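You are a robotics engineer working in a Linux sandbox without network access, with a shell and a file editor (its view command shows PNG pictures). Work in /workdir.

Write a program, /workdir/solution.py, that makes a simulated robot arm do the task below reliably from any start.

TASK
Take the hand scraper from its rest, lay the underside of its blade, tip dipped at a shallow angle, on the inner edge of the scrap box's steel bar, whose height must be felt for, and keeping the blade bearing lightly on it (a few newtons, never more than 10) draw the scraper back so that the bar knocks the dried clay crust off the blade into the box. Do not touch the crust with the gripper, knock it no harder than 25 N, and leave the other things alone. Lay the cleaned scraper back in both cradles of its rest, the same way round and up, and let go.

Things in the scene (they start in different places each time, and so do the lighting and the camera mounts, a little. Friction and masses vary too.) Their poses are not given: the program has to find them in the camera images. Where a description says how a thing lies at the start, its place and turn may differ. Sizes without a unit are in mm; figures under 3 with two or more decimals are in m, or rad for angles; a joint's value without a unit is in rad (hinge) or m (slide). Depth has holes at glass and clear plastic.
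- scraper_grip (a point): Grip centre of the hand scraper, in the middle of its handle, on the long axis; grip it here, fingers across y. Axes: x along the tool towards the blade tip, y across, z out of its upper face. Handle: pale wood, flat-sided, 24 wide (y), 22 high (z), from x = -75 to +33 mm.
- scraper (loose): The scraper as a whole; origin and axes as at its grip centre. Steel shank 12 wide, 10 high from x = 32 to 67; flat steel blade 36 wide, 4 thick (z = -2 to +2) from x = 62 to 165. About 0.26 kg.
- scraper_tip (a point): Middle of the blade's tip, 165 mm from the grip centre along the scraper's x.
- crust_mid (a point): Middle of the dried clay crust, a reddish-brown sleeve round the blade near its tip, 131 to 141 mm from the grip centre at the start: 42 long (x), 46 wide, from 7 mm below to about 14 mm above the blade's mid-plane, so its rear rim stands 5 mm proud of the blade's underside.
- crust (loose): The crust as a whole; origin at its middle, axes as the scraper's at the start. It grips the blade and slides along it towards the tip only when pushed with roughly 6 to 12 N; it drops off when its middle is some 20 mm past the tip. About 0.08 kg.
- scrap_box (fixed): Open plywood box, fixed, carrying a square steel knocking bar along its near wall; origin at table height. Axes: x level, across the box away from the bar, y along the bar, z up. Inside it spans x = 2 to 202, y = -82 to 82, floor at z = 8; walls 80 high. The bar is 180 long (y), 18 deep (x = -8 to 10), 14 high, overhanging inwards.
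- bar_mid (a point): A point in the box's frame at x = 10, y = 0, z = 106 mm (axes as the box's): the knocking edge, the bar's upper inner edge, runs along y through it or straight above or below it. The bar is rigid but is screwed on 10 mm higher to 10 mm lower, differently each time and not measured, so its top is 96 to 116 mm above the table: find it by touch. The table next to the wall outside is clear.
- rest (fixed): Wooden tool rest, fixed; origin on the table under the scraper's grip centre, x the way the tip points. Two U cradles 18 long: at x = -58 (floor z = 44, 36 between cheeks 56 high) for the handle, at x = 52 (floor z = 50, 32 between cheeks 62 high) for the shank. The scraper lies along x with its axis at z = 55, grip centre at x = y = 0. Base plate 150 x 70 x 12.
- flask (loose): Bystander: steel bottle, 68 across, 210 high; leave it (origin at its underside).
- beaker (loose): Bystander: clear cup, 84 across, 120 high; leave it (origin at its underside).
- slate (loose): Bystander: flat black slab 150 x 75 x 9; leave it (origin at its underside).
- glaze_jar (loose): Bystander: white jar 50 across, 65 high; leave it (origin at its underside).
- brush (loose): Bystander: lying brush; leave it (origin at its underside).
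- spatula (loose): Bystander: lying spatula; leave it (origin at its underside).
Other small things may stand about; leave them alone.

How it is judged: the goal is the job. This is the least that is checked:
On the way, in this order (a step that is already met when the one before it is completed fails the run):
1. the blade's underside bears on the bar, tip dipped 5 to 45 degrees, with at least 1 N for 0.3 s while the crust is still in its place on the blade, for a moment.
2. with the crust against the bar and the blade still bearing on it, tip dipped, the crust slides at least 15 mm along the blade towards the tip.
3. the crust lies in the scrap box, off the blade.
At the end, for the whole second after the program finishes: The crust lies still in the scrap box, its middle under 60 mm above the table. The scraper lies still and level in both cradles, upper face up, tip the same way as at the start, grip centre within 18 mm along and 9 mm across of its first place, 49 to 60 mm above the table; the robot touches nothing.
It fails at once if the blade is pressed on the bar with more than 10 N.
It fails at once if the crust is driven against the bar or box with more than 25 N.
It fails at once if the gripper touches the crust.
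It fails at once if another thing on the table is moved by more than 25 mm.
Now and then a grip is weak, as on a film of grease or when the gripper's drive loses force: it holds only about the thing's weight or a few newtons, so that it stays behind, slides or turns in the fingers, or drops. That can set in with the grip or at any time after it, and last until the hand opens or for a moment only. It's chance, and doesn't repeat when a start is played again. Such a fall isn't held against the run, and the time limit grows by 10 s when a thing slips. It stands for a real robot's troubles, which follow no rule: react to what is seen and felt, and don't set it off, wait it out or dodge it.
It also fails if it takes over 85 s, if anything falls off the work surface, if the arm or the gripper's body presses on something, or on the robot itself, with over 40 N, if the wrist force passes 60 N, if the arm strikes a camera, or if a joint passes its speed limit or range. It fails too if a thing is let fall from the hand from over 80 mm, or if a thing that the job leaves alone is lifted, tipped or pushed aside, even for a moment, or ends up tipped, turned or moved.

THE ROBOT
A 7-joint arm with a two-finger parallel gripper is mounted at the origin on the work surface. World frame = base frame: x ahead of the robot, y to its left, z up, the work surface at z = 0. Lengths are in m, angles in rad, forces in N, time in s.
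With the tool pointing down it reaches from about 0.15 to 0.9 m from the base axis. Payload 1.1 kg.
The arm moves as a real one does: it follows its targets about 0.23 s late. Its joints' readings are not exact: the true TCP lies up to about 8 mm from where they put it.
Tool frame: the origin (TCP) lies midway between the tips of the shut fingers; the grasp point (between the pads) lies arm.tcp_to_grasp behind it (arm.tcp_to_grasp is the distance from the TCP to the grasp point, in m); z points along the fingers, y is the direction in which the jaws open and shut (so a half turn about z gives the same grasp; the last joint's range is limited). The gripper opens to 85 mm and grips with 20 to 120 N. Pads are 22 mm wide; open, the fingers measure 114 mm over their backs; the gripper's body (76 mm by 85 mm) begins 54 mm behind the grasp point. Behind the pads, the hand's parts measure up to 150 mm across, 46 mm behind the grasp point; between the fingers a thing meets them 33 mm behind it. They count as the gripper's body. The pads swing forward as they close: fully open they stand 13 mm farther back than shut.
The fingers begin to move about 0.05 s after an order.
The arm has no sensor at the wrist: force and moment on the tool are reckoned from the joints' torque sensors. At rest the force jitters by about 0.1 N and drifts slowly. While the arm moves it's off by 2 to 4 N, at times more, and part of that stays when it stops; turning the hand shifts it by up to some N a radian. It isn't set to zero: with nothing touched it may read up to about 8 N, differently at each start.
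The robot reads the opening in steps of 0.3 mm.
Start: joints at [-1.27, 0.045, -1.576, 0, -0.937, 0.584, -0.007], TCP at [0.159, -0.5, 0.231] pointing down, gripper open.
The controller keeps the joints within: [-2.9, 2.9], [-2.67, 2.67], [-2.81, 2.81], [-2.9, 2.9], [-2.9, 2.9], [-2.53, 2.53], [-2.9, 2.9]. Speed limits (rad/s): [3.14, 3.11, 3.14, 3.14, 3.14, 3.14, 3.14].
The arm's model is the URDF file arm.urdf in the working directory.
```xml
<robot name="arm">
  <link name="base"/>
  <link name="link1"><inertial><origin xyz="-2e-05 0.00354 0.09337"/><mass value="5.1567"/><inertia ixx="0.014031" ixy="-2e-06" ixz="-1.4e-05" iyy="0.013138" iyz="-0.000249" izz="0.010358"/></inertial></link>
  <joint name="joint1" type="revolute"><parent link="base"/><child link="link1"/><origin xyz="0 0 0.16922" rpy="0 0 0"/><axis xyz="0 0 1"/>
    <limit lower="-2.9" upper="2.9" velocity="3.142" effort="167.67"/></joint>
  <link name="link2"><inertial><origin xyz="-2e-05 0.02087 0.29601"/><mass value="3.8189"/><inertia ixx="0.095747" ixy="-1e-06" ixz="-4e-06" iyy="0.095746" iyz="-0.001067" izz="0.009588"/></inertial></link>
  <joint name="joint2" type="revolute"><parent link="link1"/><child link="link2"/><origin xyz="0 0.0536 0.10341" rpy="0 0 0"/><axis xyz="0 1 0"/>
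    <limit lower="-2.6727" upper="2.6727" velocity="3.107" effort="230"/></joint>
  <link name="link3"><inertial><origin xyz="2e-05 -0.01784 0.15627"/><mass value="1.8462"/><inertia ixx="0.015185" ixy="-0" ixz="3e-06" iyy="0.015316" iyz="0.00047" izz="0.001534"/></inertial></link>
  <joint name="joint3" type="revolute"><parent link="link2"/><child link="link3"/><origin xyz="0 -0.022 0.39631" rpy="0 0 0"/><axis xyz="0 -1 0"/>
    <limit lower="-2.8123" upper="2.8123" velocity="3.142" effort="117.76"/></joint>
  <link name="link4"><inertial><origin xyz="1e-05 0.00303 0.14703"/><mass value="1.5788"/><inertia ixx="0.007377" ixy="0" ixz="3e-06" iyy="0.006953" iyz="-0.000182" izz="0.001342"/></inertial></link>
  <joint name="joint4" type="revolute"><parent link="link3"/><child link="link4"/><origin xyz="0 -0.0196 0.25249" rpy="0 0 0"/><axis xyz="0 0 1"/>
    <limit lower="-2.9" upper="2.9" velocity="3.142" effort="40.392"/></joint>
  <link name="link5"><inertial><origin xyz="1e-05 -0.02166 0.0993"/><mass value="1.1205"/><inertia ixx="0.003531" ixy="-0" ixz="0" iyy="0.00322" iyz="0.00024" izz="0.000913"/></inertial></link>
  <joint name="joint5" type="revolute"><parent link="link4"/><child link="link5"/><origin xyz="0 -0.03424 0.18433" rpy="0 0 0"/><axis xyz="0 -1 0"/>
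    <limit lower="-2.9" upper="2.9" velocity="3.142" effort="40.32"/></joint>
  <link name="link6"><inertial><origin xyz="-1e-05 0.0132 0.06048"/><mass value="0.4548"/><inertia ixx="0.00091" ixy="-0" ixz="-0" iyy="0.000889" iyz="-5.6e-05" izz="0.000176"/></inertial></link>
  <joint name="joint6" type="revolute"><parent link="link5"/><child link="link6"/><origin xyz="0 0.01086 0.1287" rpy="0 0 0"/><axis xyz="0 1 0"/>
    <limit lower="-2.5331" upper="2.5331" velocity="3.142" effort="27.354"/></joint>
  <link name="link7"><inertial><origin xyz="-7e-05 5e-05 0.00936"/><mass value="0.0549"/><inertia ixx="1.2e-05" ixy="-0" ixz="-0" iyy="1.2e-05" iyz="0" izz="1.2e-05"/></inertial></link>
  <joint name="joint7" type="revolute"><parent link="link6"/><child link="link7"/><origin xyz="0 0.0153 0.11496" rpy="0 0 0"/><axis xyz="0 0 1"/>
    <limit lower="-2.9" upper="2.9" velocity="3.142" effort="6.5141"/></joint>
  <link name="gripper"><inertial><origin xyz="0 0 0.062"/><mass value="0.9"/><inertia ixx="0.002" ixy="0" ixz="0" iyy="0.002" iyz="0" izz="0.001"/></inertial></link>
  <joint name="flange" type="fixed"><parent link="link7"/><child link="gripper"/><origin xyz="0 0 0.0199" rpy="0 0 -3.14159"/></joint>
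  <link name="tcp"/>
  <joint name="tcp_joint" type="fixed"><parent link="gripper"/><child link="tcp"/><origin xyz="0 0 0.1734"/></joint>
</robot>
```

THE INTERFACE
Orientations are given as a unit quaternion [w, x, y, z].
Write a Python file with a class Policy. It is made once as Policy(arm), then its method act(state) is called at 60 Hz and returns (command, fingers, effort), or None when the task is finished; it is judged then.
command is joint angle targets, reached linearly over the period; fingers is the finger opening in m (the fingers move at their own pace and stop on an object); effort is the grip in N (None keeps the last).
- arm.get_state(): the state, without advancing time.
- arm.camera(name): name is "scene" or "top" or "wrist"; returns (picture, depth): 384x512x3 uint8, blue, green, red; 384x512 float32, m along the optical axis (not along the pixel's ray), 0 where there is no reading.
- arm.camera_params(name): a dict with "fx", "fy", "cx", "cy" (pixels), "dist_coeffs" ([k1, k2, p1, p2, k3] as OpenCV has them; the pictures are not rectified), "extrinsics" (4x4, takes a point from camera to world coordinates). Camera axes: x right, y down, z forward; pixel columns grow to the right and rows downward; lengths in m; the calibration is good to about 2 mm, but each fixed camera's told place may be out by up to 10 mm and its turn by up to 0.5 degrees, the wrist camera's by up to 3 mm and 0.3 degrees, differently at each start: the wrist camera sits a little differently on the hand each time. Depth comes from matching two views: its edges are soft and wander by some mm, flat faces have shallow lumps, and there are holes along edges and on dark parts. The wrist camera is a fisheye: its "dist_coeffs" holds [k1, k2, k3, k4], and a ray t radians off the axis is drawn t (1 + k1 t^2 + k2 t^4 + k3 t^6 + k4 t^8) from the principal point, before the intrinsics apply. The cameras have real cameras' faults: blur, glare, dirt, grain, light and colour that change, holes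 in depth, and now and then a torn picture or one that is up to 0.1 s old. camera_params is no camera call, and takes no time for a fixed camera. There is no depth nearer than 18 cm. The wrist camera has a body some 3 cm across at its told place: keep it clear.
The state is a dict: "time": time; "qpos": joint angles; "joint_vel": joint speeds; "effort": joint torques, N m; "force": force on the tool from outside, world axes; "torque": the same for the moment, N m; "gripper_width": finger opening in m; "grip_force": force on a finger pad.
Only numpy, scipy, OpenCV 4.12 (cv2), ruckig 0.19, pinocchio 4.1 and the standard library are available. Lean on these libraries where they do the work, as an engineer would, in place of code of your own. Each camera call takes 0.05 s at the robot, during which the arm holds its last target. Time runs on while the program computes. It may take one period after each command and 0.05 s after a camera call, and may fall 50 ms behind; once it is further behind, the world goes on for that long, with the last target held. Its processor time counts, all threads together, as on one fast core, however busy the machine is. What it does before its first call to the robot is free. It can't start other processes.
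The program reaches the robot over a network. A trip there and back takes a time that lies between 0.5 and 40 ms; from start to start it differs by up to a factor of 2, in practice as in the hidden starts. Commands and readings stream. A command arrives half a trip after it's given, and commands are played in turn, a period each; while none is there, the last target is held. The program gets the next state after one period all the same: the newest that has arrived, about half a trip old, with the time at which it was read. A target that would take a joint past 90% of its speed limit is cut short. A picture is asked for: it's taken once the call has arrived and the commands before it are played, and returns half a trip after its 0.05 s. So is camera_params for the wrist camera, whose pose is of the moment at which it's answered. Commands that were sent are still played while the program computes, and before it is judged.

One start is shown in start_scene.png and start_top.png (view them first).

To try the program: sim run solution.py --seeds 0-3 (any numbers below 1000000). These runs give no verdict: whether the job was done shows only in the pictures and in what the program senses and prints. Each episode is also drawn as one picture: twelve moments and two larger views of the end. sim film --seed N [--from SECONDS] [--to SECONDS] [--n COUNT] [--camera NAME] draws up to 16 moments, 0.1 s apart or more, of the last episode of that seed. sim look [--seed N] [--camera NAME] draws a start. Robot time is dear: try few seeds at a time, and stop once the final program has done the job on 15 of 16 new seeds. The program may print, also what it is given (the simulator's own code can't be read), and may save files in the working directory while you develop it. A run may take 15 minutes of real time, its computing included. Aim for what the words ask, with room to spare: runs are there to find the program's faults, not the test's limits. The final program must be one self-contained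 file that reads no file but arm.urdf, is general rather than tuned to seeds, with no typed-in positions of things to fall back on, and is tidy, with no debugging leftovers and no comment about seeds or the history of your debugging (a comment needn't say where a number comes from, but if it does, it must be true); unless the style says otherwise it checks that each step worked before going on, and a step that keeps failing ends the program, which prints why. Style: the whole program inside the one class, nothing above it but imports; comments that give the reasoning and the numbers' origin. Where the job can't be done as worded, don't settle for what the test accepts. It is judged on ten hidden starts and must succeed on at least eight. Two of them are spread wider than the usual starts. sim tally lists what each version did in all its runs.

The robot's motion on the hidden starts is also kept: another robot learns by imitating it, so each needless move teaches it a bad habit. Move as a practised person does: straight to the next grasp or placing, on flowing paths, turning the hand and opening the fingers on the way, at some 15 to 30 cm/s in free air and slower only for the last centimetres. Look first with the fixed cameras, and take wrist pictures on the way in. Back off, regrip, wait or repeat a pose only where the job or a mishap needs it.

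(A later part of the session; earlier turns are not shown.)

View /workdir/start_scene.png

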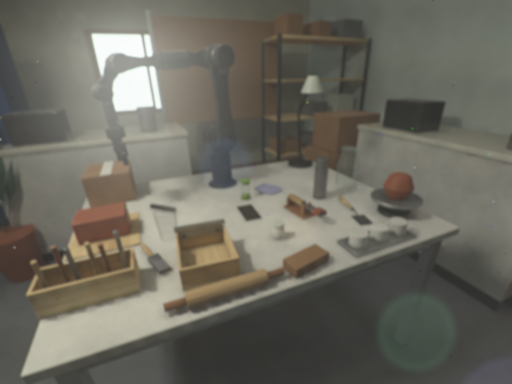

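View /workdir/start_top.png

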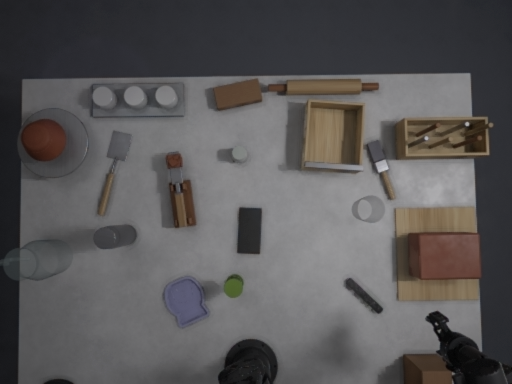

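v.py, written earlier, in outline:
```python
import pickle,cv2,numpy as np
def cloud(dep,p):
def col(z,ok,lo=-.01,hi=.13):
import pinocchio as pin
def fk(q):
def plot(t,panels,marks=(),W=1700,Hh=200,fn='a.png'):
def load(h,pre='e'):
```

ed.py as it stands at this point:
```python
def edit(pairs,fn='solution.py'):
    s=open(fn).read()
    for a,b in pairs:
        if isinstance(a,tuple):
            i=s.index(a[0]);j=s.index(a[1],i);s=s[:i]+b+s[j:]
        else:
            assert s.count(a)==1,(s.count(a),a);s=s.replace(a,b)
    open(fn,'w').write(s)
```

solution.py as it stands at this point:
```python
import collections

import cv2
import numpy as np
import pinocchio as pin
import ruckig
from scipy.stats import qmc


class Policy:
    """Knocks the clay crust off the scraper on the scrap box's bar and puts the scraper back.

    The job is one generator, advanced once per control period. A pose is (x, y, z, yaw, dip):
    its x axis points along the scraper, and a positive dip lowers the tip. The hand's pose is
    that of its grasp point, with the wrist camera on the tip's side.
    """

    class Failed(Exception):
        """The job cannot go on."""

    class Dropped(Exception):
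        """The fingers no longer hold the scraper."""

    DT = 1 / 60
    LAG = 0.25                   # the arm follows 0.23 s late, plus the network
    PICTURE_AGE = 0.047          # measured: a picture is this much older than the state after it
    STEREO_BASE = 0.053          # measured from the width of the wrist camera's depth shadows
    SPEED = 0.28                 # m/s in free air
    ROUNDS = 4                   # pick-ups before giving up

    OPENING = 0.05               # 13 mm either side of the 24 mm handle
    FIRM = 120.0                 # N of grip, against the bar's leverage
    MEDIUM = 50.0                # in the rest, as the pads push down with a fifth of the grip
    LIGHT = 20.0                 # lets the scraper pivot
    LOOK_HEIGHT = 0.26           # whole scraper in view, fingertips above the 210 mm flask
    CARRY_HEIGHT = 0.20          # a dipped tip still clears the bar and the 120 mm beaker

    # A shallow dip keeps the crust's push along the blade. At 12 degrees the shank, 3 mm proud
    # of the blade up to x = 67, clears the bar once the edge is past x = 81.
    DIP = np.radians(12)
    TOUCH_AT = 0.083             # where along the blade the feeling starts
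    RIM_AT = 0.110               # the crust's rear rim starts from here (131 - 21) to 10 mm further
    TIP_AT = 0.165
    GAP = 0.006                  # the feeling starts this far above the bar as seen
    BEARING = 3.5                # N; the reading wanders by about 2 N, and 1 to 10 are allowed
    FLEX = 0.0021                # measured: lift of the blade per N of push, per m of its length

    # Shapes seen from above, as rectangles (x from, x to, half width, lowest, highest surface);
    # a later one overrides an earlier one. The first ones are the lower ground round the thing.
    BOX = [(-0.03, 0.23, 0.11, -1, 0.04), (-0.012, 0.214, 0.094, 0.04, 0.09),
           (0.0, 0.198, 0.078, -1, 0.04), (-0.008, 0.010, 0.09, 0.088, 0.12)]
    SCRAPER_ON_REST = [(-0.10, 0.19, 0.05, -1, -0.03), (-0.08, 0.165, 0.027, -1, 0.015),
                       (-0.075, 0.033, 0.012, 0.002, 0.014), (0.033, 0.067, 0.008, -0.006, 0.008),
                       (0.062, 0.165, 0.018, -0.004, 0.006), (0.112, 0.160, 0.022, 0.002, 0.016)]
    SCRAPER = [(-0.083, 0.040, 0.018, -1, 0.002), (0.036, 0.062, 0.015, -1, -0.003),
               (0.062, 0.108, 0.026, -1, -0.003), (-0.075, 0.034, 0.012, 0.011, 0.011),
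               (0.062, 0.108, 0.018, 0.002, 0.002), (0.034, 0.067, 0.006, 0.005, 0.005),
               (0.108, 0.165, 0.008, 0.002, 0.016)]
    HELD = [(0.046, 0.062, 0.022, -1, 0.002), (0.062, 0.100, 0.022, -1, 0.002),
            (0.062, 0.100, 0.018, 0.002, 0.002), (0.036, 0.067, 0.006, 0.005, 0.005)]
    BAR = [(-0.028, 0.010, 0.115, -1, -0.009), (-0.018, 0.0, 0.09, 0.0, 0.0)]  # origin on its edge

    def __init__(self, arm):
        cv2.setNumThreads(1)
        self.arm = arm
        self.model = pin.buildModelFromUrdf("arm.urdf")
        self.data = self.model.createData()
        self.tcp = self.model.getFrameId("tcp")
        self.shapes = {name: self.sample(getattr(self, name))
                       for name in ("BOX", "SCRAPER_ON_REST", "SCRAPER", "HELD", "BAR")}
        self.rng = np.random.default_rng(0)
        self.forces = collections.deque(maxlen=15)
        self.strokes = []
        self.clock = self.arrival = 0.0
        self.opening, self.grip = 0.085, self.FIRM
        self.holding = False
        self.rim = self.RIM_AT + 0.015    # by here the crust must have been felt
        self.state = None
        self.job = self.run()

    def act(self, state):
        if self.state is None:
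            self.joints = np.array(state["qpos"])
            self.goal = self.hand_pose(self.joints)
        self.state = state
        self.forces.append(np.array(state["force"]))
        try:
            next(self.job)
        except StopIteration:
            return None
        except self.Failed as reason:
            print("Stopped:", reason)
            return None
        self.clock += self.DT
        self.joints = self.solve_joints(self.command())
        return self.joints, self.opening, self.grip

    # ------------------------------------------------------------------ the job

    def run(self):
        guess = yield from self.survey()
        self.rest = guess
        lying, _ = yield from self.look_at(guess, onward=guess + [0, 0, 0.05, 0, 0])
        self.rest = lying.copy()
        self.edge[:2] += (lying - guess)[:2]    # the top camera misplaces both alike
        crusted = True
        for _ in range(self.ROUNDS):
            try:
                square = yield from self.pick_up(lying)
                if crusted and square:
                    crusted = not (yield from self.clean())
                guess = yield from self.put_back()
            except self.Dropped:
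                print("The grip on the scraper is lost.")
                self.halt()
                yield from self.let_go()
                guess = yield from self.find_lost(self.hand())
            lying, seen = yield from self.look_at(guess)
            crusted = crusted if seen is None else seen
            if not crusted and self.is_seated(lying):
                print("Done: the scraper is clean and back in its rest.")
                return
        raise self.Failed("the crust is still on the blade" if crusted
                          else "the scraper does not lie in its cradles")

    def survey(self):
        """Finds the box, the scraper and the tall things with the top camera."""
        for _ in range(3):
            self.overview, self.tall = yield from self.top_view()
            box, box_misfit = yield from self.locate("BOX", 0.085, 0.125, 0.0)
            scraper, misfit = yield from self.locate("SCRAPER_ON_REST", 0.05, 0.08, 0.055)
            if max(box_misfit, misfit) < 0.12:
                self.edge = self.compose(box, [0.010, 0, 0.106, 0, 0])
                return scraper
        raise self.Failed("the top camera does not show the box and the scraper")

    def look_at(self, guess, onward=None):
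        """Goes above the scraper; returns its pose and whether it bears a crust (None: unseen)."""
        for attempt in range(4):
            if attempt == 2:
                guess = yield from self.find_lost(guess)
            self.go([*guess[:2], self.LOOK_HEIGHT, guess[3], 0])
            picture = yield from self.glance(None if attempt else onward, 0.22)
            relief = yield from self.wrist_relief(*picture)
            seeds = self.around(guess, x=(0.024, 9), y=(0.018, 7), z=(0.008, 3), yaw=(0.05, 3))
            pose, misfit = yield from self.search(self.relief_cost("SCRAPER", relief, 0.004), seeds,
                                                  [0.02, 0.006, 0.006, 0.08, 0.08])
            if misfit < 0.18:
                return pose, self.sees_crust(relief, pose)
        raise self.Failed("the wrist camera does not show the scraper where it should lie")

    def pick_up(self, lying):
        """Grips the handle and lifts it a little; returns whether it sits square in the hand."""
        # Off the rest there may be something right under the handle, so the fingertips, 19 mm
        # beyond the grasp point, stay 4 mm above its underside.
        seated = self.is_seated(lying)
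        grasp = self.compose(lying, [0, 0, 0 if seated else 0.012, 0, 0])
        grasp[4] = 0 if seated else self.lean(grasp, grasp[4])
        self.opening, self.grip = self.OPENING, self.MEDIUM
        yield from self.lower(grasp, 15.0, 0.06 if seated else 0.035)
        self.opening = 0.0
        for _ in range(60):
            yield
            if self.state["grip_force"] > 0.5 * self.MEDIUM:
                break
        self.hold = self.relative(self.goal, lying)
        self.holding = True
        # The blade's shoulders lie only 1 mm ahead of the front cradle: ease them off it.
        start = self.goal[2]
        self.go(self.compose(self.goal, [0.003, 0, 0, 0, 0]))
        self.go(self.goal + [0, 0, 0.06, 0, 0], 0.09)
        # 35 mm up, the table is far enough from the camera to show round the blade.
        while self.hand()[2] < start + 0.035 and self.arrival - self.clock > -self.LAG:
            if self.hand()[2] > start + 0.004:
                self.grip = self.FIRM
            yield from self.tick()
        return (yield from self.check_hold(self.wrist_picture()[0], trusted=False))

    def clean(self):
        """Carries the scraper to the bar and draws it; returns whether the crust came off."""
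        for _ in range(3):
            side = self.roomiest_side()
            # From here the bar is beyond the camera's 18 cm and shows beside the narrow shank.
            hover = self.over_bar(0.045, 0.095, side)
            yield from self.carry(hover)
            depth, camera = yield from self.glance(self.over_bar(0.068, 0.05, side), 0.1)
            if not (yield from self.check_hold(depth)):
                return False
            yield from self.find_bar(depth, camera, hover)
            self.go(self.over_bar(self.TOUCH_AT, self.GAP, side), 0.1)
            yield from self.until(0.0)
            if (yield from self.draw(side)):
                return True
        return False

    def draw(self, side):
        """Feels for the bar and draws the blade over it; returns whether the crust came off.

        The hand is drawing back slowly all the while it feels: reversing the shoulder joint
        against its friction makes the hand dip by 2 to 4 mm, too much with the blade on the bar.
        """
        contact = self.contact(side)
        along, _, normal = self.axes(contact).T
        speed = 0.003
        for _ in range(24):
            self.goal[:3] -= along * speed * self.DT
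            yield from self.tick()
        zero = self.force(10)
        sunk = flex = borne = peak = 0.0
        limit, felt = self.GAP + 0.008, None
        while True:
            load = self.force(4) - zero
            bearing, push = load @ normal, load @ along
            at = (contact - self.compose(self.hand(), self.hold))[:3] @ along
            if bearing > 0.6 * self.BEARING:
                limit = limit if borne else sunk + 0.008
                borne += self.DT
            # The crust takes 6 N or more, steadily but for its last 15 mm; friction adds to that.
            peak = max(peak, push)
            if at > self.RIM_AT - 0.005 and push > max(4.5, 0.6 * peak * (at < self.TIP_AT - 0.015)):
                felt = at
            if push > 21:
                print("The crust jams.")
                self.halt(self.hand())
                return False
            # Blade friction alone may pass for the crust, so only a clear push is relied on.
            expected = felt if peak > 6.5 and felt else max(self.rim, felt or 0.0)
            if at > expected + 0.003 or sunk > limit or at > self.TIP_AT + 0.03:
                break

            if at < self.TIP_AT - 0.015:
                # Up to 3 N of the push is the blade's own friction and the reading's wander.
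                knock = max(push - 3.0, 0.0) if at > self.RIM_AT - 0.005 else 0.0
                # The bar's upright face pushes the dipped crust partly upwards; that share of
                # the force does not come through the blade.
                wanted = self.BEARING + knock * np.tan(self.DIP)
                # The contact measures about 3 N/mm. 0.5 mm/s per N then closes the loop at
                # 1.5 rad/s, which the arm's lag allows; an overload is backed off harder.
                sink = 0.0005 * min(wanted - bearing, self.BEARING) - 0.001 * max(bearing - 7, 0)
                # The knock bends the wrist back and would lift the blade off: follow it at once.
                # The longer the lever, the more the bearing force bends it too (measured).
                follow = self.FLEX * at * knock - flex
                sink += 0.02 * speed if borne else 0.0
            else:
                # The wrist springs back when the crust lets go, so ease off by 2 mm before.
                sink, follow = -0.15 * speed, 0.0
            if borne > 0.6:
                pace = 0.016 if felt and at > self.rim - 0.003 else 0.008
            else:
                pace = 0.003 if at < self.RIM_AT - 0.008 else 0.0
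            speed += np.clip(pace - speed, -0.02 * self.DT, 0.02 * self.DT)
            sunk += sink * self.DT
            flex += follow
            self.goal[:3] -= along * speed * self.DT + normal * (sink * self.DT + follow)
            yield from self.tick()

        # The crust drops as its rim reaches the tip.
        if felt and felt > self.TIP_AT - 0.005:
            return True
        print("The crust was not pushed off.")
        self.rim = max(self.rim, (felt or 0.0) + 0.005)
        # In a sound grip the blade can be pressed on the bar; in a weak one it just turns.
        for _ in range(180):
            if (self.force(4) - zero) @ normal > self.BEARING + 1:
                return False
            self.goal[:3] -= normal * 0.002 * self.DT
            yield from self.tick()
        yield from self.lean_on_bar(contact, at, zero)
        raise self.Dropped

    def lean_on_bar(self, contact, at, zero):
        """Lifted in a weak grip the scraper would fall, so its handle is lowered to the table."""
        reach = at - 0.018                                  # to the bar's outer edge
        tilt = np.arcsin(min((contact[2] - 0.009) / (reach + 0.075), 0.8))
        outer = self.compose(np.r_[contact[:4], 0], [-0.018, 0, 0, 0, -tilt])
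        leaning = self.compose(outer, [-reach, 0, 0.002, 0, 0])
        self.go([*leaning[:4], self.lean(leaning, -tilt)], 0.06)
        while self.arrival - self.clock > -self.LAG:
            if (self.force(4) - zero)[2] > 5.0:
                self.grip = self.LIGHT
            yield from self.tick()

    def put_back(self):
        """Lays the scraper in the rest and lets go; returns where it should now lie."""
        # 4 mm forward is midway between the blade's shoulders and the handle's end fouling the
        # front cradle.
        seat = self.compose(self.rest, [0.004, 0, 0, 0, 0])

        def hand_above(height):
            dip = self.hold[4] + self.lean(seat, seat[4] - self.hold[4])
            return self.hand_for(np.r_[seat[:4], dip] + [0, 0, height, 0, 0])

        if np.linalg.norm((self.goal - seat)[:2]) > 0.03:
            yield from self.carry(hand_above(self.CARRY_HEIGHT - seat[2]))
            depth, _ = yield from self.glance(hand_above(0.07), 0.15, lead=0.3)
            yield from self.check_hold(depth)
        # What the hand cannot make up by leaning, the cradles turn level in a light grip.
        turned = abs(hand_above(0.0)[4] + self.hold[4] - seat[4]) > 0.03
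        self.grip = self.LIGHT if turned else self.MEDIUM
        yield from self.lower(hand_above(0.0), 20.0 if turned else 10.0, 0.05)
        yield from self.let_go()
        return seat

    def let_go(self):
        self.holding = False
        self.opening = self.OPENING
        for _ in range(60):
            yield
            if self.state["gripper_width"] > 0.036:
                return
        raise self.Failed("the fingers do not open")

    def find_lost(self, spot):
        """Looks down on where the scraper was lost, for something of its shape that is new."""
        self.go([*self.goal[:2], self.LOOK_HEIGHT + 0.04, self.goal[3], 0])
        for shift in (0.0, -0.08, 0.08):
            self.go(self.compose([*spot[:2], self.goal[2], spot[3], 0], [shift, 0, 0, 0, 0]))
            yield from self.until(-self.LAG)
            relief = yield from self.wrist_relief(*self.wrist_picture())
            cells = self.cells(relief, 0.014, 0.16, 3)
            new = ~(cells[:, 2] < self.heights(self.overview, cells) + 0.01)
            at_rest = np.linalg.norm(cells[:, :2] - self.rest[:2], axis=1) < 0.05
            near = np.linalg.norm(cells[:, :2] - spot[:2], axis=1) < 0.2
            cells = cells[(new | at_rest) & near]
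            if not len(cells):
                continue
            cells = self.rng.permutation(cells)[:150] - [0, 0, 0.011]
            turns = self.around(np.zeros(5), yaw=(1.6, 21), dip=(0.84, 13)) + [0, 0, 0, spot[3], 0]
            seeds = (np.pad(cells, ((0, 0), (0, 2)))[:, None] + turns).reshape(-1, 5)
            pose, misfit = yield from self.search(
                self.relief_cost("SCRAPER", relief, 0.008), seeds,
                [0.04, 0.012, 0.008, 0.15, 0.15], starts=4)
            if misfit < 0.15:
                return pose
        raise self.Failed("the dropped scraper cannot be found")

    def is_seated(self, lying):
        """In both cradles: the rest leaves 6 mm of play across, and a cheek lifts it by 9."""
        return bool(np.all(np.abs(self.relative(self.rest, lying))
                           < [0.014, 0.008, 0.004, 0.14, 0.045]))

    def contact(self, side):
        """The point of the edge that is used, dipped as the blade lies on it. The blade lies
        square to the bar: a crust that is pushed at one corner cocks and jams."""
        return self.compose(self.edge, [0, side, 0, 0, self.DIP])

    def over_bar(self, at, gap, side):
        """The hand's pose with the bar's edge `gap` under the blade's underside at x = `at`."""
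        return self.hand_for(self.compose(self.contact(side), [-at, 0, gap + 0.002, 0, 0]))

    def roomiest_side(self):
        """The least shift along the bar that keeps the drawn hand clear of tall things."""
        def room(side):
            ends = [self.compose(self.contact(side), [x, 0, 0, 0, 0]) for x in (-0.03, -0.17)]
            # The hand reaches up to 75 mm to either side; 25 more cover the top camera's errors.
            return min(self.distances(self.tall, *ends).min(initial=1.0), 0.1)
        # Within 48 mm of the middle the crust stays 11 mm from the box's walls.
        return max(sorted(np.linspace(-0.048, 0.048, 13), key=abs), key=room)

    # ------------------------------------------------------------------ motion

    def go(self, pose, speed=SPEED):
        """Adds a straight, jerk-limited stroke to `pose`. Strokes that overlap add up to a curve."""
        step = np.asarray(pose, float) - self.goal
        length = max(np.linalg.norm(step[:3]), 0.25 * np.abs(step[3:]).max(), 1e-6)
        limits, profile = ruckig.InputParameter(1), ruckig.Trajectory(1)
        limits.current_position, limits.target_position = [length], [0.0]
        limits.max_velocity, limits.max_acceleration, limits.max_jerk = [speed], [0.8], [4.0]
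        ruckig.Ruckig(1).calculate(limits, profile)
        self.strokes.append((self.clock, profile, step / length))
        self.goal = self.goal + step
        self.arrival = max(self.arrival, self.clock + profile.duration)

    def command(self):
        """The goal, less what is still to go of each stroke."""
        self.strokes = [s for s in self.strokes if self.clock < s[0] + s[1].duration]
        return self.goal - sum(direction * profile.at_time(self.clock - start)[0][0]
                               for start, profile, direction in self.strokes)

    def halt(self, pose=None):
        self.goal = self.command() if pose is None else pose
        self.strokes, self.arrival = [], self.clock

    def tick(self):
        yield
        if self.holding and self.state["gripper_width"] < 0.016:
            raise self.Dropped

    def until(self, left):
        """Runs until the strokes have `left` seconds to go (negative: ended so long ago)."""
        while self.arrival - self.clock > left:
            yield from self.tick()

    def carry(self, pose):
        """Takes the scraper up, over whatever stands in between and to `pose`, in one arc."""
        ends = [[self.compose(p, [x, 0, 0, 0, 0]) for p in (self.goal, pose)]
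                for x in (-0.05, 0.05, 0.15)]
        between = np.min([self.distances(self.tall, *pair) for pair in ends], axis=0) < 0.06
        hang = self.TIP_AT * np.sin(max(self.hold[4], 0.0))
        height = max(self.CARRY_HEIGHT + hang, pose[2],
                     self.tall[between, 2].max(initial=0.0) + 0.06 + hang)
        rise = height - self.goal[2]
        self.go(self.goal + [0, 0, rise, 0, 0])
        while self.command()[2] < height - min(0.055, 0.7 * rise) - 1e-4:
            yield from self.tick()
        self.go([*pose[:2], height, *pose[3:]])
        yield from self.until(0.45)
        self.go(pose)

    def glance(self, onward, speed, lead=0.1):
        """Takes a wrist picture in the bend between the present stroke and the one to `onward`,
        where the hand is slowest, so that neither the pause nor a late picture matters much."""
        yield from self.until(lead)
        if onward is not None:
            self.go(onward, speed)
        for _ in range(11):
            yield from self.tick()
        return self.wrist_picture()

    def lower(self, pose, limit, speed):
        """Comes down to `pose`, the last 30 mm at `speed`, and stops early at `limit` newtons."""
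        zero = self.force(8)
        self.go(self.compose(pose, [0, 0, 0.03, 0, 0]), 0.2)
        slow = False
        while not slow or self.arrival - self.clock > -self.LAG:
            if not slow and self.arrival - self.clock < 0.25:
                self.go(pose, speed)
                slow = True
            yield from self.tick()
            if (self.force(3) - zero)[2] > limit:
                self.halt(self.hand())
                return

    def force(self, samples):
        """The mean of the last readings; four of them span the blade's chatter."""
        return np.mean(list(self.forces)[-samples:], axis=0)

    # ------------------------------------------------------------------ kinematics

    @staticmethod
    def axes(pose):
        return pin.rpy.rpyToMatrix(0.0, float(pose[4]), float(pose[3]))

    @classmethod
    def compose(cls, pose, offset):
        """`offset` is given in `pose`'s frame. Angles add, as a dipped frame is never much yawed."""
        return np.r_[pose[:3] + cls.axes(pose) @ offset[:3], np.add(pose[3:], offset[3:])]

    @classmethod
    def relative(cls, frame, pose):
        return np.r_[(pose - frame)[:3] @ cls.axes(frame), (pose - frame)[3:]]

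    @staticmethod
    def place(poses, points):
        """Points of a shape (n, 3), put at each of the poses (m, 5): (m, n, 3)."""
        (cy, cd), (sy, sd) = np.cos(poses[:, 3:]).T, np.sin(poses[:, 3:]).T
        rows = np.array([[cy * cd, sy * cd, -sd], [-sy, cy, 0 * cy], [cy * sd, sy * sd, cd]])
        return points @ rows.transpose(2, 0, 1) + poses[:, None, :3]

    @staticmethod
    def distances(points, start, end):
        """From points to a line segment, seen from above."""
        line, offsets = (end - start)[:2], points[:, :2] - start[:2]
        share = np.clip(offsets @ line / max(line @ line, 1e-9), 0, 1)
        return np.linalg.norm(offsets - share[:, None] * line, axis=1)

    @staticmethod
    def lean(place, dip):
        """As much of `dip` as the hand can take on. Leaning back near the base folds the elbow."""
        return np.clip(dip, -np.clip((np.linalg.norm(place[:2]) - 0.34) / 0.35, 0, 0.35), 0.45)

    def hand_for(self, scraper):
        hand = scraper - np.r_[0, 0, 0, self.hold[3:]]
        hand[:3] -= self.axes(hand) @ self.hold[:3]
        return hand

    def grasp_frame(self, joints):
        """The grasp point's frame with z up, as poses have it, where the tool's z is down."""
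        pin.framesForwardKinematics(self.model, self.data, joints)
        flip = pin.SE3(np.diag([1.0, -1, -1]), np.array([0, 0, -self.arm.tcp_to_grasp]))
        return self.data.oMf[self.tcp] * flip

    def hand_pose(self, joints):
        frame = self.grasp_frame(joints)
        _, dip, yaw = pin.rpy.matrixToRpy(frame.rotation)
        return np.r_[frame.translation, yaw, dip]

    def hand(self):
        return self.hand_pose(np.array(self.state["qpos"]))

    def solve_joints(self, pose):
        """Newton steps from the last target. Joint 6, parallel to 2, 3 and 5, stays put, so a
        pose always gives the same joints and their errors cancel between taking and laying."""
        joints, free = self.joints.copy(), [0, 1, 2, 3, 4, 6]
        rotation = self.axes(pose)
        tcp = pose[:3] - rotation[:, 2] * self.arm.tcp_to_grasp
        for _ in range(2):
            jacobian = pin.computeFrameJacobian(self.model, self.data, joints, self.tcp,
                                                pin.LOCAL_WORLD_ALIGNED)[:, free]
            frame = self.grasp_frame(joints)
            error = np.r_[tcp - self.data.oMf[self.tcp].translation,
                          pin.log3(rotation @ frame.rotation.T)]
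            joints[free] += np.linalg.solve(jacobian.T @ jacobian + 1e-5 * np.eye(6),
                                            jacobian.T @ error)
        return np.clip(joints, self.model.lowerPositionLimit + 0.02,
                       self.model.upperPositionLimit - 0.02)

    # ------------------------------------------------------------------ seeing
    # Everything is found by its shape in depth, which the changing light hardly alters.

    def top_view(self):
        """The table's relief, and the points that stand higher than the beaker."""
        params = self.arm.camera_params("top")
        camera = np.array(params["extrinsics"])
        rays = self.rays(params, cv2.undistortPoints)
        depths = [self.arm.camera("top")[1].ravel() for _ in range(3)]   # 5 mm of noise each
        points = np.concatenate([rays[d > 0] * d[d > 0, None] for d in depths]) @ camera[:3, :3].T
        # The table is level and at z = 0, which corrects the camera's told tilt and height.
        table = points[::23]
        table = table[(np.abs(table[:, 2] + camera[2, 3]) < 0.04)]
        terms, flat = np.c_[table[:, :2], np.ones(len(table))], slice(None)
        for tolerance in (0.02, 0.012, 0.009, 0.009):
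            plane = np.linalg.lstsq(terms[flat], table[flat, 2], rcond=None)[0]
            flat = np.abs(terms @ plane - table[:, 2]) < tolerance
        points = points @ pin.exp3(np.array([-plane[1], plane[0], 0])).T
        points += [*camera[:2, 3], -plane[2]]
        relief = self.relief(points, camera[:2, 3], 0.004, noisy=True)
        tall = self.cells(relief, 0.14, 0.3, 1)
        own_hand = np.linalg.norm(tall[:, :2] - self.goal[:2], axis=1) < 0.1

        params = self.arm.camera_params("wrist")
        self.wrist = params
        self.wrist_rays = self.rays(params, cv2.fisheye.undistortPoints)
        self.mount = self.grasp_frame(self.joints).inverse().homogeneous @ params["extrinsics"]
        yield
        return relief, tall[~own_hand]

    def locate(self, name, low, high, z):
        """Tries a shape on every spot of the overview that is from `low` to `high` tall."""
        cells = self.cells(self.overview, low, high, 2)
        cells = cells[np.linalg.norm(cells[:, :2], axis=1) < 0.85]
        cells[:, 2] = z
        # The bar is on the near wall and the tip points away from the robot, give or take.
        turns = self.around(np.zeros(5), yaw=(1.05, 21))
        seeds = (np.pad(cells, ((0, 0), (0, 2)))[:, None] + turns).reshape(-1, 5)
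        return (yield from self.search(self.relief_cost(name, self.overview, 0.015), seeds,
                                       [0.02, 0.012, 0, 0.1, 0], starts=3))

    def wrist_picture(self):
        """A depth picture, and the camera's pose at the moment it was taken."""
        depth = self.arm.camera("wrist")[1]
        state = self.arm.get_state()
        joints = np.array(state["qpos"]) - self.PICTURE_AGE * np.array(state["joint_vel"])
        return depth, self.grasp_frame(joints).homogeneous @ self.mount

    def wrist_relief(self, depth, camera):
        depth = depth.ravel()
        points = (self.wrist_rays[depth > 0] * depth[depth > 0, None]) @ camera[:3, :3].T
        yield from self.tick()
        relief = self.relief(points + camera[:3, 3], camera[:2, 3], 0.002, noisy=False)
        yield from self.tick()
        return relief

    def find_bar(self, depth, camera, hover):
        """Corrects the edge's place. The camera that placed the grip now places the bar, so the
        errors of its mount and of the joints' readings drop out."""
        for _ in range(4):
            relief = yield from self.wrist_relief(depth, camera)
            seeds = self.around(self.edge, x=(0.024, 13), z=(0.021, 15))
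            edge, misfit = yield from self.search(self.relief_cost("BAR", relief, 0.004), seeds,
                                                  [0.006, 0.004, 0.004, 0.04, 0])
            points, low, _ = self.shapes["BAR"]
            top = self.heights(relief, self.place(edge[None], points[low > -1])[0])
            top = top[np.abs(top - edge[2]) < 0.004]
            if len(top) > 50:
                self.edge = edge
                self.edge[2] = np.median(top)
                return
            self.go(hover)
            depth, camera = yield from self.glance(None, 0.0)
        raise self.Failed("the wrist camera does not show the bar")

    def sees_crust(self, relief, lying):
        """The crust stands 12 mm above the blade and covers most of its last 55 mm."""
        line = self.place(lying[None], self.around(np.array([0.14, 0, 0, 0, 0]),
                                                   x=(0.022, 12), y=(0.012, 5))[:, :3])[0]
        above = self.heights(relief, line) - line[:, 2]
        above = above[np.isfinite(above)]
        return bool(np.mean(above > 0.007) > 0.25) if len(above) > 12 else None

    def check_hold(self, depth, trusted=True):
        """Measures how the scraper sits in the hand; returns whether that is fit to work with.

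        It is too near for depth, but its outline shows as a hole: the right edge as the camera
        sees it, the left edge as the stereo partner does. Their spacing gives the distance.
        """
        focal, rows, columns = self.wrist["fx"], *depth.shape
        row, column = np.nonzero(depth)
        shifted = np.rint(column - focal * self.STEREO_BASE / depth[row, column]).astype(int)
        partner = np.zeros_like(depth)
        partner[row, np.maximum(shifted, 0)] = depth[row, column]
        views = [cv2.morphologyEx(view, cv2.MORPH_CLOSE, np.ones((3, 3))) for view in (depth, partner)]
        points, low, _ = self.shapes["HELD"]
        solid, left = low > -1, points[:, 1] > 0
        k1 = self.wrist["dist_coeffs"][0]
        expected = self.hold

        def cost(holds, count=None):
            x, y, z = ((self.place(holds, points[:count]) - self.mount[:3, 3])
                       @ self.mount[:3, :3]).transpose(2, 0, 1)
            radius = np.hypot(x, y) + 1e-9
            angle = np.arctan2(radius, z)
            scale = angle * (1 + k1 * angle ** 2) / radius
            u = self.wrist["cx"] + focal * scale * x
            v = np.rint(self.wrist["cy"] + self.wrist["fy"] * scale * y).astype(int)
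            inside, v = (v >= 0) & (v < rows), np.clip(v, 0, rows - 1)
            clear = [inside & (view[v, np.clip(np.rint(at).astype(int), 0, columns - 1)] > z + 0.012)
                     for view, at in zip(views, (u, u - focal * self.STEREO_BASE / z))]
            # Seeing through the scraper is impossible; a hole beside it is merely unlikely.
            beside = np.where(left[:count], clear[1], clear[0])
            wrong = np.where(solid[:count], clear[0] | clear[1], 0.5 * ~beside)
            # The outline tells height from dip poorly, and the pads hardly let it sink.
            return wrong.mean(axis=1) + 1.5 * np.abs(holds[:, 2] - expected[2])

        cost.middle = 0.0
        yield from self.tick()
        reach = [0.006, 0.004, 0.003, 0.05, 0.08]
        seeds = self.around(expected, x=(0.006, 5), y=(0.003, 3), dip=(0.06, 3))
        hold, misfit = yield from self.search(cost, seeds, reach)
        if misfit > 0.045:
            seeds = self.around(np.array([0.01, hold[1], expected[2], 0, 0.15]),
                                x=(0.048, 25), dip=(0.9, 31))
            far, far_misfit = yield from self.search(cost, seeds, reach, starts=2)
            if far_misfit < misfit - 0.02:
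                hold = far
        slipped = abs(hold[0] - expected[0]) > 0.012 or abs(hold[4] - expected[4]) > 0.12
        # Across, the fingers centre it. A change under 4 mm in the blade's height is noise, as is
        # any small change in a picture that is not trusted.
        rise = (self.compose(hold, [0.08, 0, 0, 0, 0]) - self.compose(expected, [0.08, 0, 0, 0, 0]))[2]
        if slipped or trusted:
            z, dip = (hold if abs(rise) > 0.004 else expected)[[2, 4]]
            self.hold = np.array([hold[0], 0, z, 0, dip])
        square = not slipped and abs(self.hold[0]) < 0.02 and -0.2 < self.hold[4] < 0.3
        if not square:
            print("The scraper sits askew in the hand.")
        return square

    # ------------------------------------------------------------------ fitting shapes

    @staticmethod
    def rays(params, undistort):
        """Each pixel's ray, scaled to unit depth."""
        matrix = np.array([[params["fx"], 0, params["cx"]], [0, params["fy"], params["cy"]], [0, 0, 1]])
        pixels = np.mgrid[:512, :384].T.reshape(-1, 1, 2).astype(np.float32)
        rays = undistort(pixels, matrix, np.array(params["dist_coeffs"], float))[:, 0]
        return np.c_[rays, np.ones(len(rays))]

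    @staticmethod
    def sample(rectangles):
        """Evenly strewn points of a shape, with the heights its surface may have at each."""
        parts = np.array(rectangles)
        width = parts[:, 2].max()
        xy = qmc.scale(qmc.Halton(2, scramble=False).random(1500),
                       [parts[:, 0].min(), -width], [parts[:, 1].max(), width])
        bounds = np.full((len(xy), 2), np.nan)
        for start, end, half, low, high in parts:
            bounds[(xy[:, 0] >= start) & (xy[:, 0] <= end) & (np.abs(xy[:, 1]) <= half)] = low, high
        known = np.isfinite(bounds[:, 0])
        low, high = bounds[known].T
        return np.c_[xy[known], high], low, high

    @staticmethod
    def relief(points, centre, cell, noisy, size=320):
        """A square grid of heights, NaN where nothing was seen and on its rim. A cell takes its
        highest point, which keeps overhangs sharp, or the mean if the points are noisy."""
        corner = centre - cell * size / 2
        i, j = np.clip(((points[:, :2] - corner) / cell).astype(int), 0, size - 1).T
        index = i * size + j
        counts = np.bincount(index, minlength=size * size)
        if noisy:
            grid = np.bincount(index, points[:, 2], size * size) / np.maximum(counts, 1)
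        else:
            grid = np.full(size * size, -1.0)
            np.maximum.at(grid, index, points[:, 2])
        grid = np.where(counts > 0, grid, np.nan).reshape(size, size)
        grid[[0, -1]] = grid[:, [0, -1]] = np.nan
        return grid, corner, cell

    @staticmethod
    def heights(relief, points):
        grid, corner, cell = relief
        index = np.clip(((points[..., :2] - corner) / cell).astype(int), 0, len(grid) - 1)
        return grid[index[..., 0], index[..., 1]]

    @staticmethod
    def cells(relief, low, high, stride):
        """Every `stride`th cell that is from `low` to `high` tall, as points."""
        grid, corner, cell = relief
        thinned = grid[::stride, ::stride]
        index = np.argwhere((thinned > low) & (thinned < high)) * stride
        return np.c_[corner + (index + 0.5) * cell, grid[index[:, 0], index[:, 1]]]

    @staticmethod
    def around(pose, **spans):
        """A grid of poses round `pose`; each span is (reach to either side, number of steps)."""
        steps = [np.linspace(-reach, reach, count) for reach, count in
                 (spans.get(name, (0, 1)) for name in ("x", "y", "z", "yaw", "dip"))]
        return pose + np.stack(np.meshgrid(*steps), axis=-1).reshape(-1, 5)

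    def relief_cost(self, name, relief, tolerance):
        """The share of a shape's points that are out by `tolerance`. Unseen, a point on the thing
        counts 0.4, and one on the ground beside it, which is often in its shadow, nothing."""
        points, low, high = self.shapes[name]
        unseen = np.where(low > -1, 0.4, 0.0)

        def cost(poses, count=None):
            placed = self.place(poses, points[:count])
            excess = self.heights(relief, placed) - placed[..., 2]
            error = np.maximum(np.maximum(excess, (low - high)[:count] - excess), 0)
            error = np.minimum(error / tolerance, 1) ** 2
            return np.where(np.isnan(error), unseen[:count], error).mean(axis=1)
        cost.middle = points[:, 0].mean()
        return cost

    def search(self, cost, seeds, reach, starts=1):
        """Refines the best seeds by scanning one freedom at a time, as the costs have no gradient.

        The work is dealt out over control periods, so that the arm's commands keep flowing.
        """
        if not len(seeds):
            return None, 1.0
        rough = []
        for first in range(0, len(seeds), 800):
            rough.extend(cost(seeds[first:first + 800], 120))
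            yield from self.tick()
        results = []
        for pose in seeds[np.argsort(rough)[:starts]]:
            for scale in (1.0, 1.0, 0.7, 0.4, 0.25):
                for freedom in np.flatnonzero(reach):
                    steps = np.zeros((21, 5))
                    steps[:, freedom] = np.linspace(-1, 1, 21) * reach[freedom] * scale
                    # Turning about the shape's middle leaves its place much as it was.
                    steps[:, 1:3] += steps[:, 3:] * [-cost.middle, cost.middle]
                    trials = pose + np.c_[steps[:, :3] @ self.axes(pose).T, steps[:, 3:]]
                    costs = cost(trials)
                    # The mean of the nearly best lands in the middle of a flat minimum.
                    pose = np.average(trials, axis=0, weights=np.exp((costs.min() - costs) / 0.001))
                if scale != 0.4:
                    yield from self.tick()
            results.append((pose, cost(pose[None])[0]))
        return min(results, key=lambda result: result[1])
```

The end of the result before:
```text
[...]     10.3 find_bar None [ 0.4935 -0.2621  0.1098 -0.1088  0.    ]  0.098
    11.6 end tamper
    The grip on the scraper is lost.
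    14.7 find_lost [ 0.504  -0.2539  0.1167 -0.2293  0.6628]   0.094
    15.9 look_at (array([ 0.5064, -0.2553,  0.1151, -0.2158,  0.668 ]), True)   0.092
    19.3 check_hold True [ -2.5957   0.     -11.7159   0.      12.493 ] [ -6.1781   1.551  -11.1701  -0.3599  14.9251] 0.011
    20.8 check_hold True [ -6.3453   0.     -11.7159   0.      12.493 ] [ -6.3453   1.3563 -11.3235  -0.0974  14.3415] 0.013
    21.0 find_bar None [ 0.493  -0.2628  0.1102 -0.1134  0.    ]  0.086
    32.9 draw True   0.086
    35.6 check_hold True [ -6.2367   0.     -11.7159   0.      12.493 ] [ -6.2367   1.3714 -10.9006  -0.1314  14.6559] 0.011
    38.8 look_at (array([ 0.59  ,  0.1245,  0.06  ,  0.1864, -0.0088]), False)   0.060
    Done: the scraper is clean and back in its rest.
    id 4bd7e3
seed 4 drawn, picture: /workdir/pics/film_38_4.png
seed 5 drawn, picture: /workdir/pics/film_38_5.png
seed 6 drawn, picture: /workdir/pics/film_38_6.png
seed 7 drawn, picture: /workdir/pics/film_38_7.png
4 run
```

```bash
cd /workdir; python3 - <<'E'
from v import *
for h,a,b in(('2987ca',16.6,22),('c5781e',14.9,21),('546fac',9.4,11.7)):
    e,A=load(h,'r');k=(A['time']>a)&(A['time']<b);print(h,A['grip_force'][k][::12].round(1),(A['gripper_width'][k][::24]*1e3).round(1))
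from ed import edit
edit([
("-0.2 < self.hold[4] < 0.3","-0.37 < self.hold[4] < 0.3"),
("        for attempt in range(4):\n            if attempt == 2:","        for attempt in range(3):\n            if attempt == 1:"),
("guess = yield from self.put_back()","guess = yield from self.put_back(crusted)"),
("def put_back(self):","def put_back(self, crusted):"),
("        # front cradle.\n        seat = self.compose(self.rest, [0.004, 0","        # front cradle. With the crust on, it must lie further back or it may tip over.\n        seat = self.compose(self.rest, [0.001 if crusted else 0.004, 0"),
])
E
cat > sc.txt <<'E'
{'d067ce':('draw',5.0,99,.02402),'f9aa40':('draw',8.5,99,.02402),'9aec15':('put_back',1.0,99,.0244),'57a48c':('clean',0.9,.05,.0242)}
E
cat solution.py wrap.txt tamper.txt > dev.py; sim run dev.py --seeds 8-11 | grep -v -e locate -e printed
```

```text
2987ca [117.7 117.7  14.9  14.9  14.8  14.7  14.6  14.7  14.7  14.7  13.1  10.9  10.7  10.    9.7   9.5   9.4   9.3   9.2   9.2   9.1   9.1   9.1   9.1   9.1   9.1
   9.1] [22.2 23.8 23.8 23.8 23.8 23.8 23.8 23.8 23.8 23.8 23.8 23.8 23.8 23.8]
c5781e [118.1   1.1   0.1   0.    0.    0.    0.    0.    0.    0.    0.    0.    0.    0.    0.    0.    0.    0.    0.    0.    0.    0.    0.    0.    0.    0.
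   0.    0.    0.    0. ] [22.2 24.2 24.2  9.3 50.  50.  50.  50.  50.  50.  50.  50.  50.  50.  50. ]
546fac [116.8  19.6   0.2   6.2  19.2   5.9   7.8  29.3   0.    0.    0. ] [22.2 24.2 24.2 24.2 24.2 24.2]
seed 8: ran (50.18 s, 0.05 s of it while the program computed)
  peaks (forces smoothed over 0.04 s; joint_speed as a share of its limit): {'wrist_N': 12.3, 'joint_speed': 0.57}
    3.2 look_at (array([ 0.4573, -0.2277,  0.0602, -0.0372, -0.0138]), True)   0.057
    6.1 check_hold True [ 0.     0.     0.     0.    -0.789] [-0.2616  1.324  -1.8041 -0.3165 -0.0946] 0.041
    9.1 check_hold True [ 0.0261  0.      0.      0.     -0.789 ] [ 0.0261  1.1226 -0.9266  0.0573 -0.2474] 0.013
    9.2 find_bar None [0.5567 0.2636 0.1106 0.1638 0.    ]  0.106
    15.0 TAMPER ('draw', 5.0, 99, 0.02402) draw
    15.9 end tamper
    The grip on the scraper is lost.
    24.0 find_lost [ 0.4593  0.2486  0.0559  0.1423 -0.6177]   0.079
    25.2 look_at (array([ 0.4579,  0.2491,  0.0556,  0.157 , -0.6192]), True)   0.106
    28.7 check_hold True [  3.1921   0.     -11.5677   0.     -15.4279] [  3.5754   1.6361 -11.542    0.0145 -15.2945] 0.045
    30.8 check_hold True [  3.1171   0.     -11.5677   0.     -15.4279] [  3.1171   2.1829  -9.0338  -0.3037 -13.1989] 0.013
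    30.9 find_bar None [0.556  0.2632 0.1096 0.1711 0.    ]  0.122
    43.0 draw True   0.122
    45.6 check_hold True [  3.1932   0.     -11.5677   0.     -15.4279] [  3.1932   1.7749  -8.4333  -0.0295 -13.5656] 0.014
    48.8 look_at (array([ 0.461 , -0.2275,  0.0605, -0.0386, -0.012 ]), False)   0.054
    Done: the scraper is clean and back in its rest.
    id d067ce
seed 9: ran (51.77 s, 0.07 s of it while the program computed)
  peaks (forces smoothed over 0.04 s; joint_speed as a share of its limit): {'wrist_N': 12.68, 'joint_speed': 0.37}
    4.8 look_at (array([ 0.5101,  0.2443,  0.0613,  0.2339, -0.0181]), True)   0.059
    7.7 check_hold True [ 0.      0.      0.      0.     -1.0384] [-1.8505 -0.6777  0.7512  0.0502  1.7731] 0.035
    10.8 check_hold True [-1.5824  0.      0.      0.     -1.0384] [-1.5824 -0.5105 -2.2983  0.0268 -0.8502] 0.013
    10.9 find_bar None [ 0.448  -0.2524  0.11    0.1586  0.    ]  0.094
    20.2 TAMPER ('draw', 8.5, 99, 0.02402) draw
    The crust was not pushed off.
    20.8 draw False   0.094
    20.9 end tamper
    The grip on the scraper is lost.
    24.0 find_lost [ 0.3283 -0.2737  0.0523  0.1733 -0.5428]   0.051
    25.0 look_at (array([ 0.3278, -0.2741,  0.0514,  0.1729, -0.5417]), True)   0.097
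    28.6 check_hold True [  3.5864  -0.     -11.4515   0.     -17.391 ] [  2.3953  -0.4181 -11.7484  -0.166  -17.1839] 0.035
    30.6 check_hold True [  2.4985   0.     -11.4515   0.     -17.391 ] [  2.4985  -0.3682 -12.3775  -0.0023 -17.3025] 0.010
    30.7 find_bar None [ 0.4478 -0.2507  0.1093  0.1576  0.    ]  0.124
    44.1 draw True   0.124
    47.1 check_hold True [  2.4671   0.     -11.4515   0.     -17.391 ] [  2.4671  -0.1859 -11.9866  -0.0567 -17.3153] 0.009
    50.4 look_at (array([ 0.5153,  0.2452,  0.0614,  0.2358, -0.017 ]), False)   0.055
    Done: the scraper is clean and back in its rest.
    id f9aa40
seed 10: ran (31.67 s)
  peaks (forces smoothed over 0.04 s; joint_speed as a share of its limit): {'wrist_N': 11.04, 'joint_speed': 0.27}
    3.6 look_at (array([ 0.4837, -0.1324,  0.0573,  0.1991, -0.0119]), True)   0.056
    6.6 check_hold True [ 0.     0.     0.     0.    -0.682] [ 0.2291  1.8075  0.1181 -0.3959  0.6572] 0.044
    8.8 check_hold True [ 0.1717  0.      0.      0.     -0.682 ] [ 0.1717  1.5279 -0.2831 -0.0611  0.0723] 0.012
    8.9 find_bar None [ 0.6022  0.1144  0.1179 -0.1607  0.    ]  0.095
    20.9 draw True   0.095
    21.9 TAMPER ('put_back', 1.0, 99, 0.0244) carry
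    22.5 end tamper
    The grip on the scraper is lost.
    Stopped: the dropped scraper cannot be found
    id 9aec15
seed 11: ran (36.55 s)
  peaks (forces smoothed over 0.04 s; joint_speed as a share of its limit): {'wrist_N': 44.85, 'joint_speed': 0.28}
    3.6 look_at (array([ 0.433 , -0.055 ,  0.0578, -0.1653, -0.0124]), True)   0.059
    6.5 check_hold True [ 0.      0.      0.      0.     -0.7108] [-1.9686  0.0677 -1.8173  0.0041 -0.5407] 0.045
    7.5 TAMPER ('clean', 0.9, 0.05, 0.0242) carry
    7.5 end tamper
    The scraper sits askew in the hand.
    8.5 check_hold False [-1.8679  0.     -2.9469  0.      6.285 ] [-1.8679 -0.2955 -2.9469  0.1604  6.285 ] 0.018
    9.9 check_hold True [-1.8246  0.     -2.9469  0.      6.285 ] [-1.8246 -0.0953 -3.1615 -0.0649  6.184 ] 0.015
    12.9 look_at (array([ 0.4336, -0.0565,  0.0579, -0.1706, -0.0151]), True)   0.057
    16.3 check_hold True [ 0.      0.      0.      0.     -0.8645] [-0.51   -0.0413 -1.5559  0.3663 -0.2996] 0.036
    18.2 check_hold True [-0.5232  0.      0.      0.     -0.8645] [-0.5232  0.5902 -0.9649  0.0397 -0.212 ] 0.017
    18.4 find_bar None [ 0.5859  0.0944  0.1119 -0.2104  0.    ]  0.113
    30.3 draw True   0.113
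    31.9 check_hold True [-0.6446  0.      0.      0.     -0.8645] [-0.6446  0.1918 -0.2546  0.0437 -0.497 ] 0.009
    35.2 look_at (array([ 0.4367, -0.0564,  0.0581, -0.1566, -0.0132]), False)   0.063
    Done: the scraper is clean and back in its rest.
    id 57a48c
seed 8 drawn, picture: /workdir/pics/film_42_8.png
seed 9 drawn, picture: /workdir/pics/film_42_9.png
seed 10 drawn, picture: /workdir/pics/film_42_10.png
seed 11 drawn, picture: /workdir/pics/film_42_11.png
4 run
```

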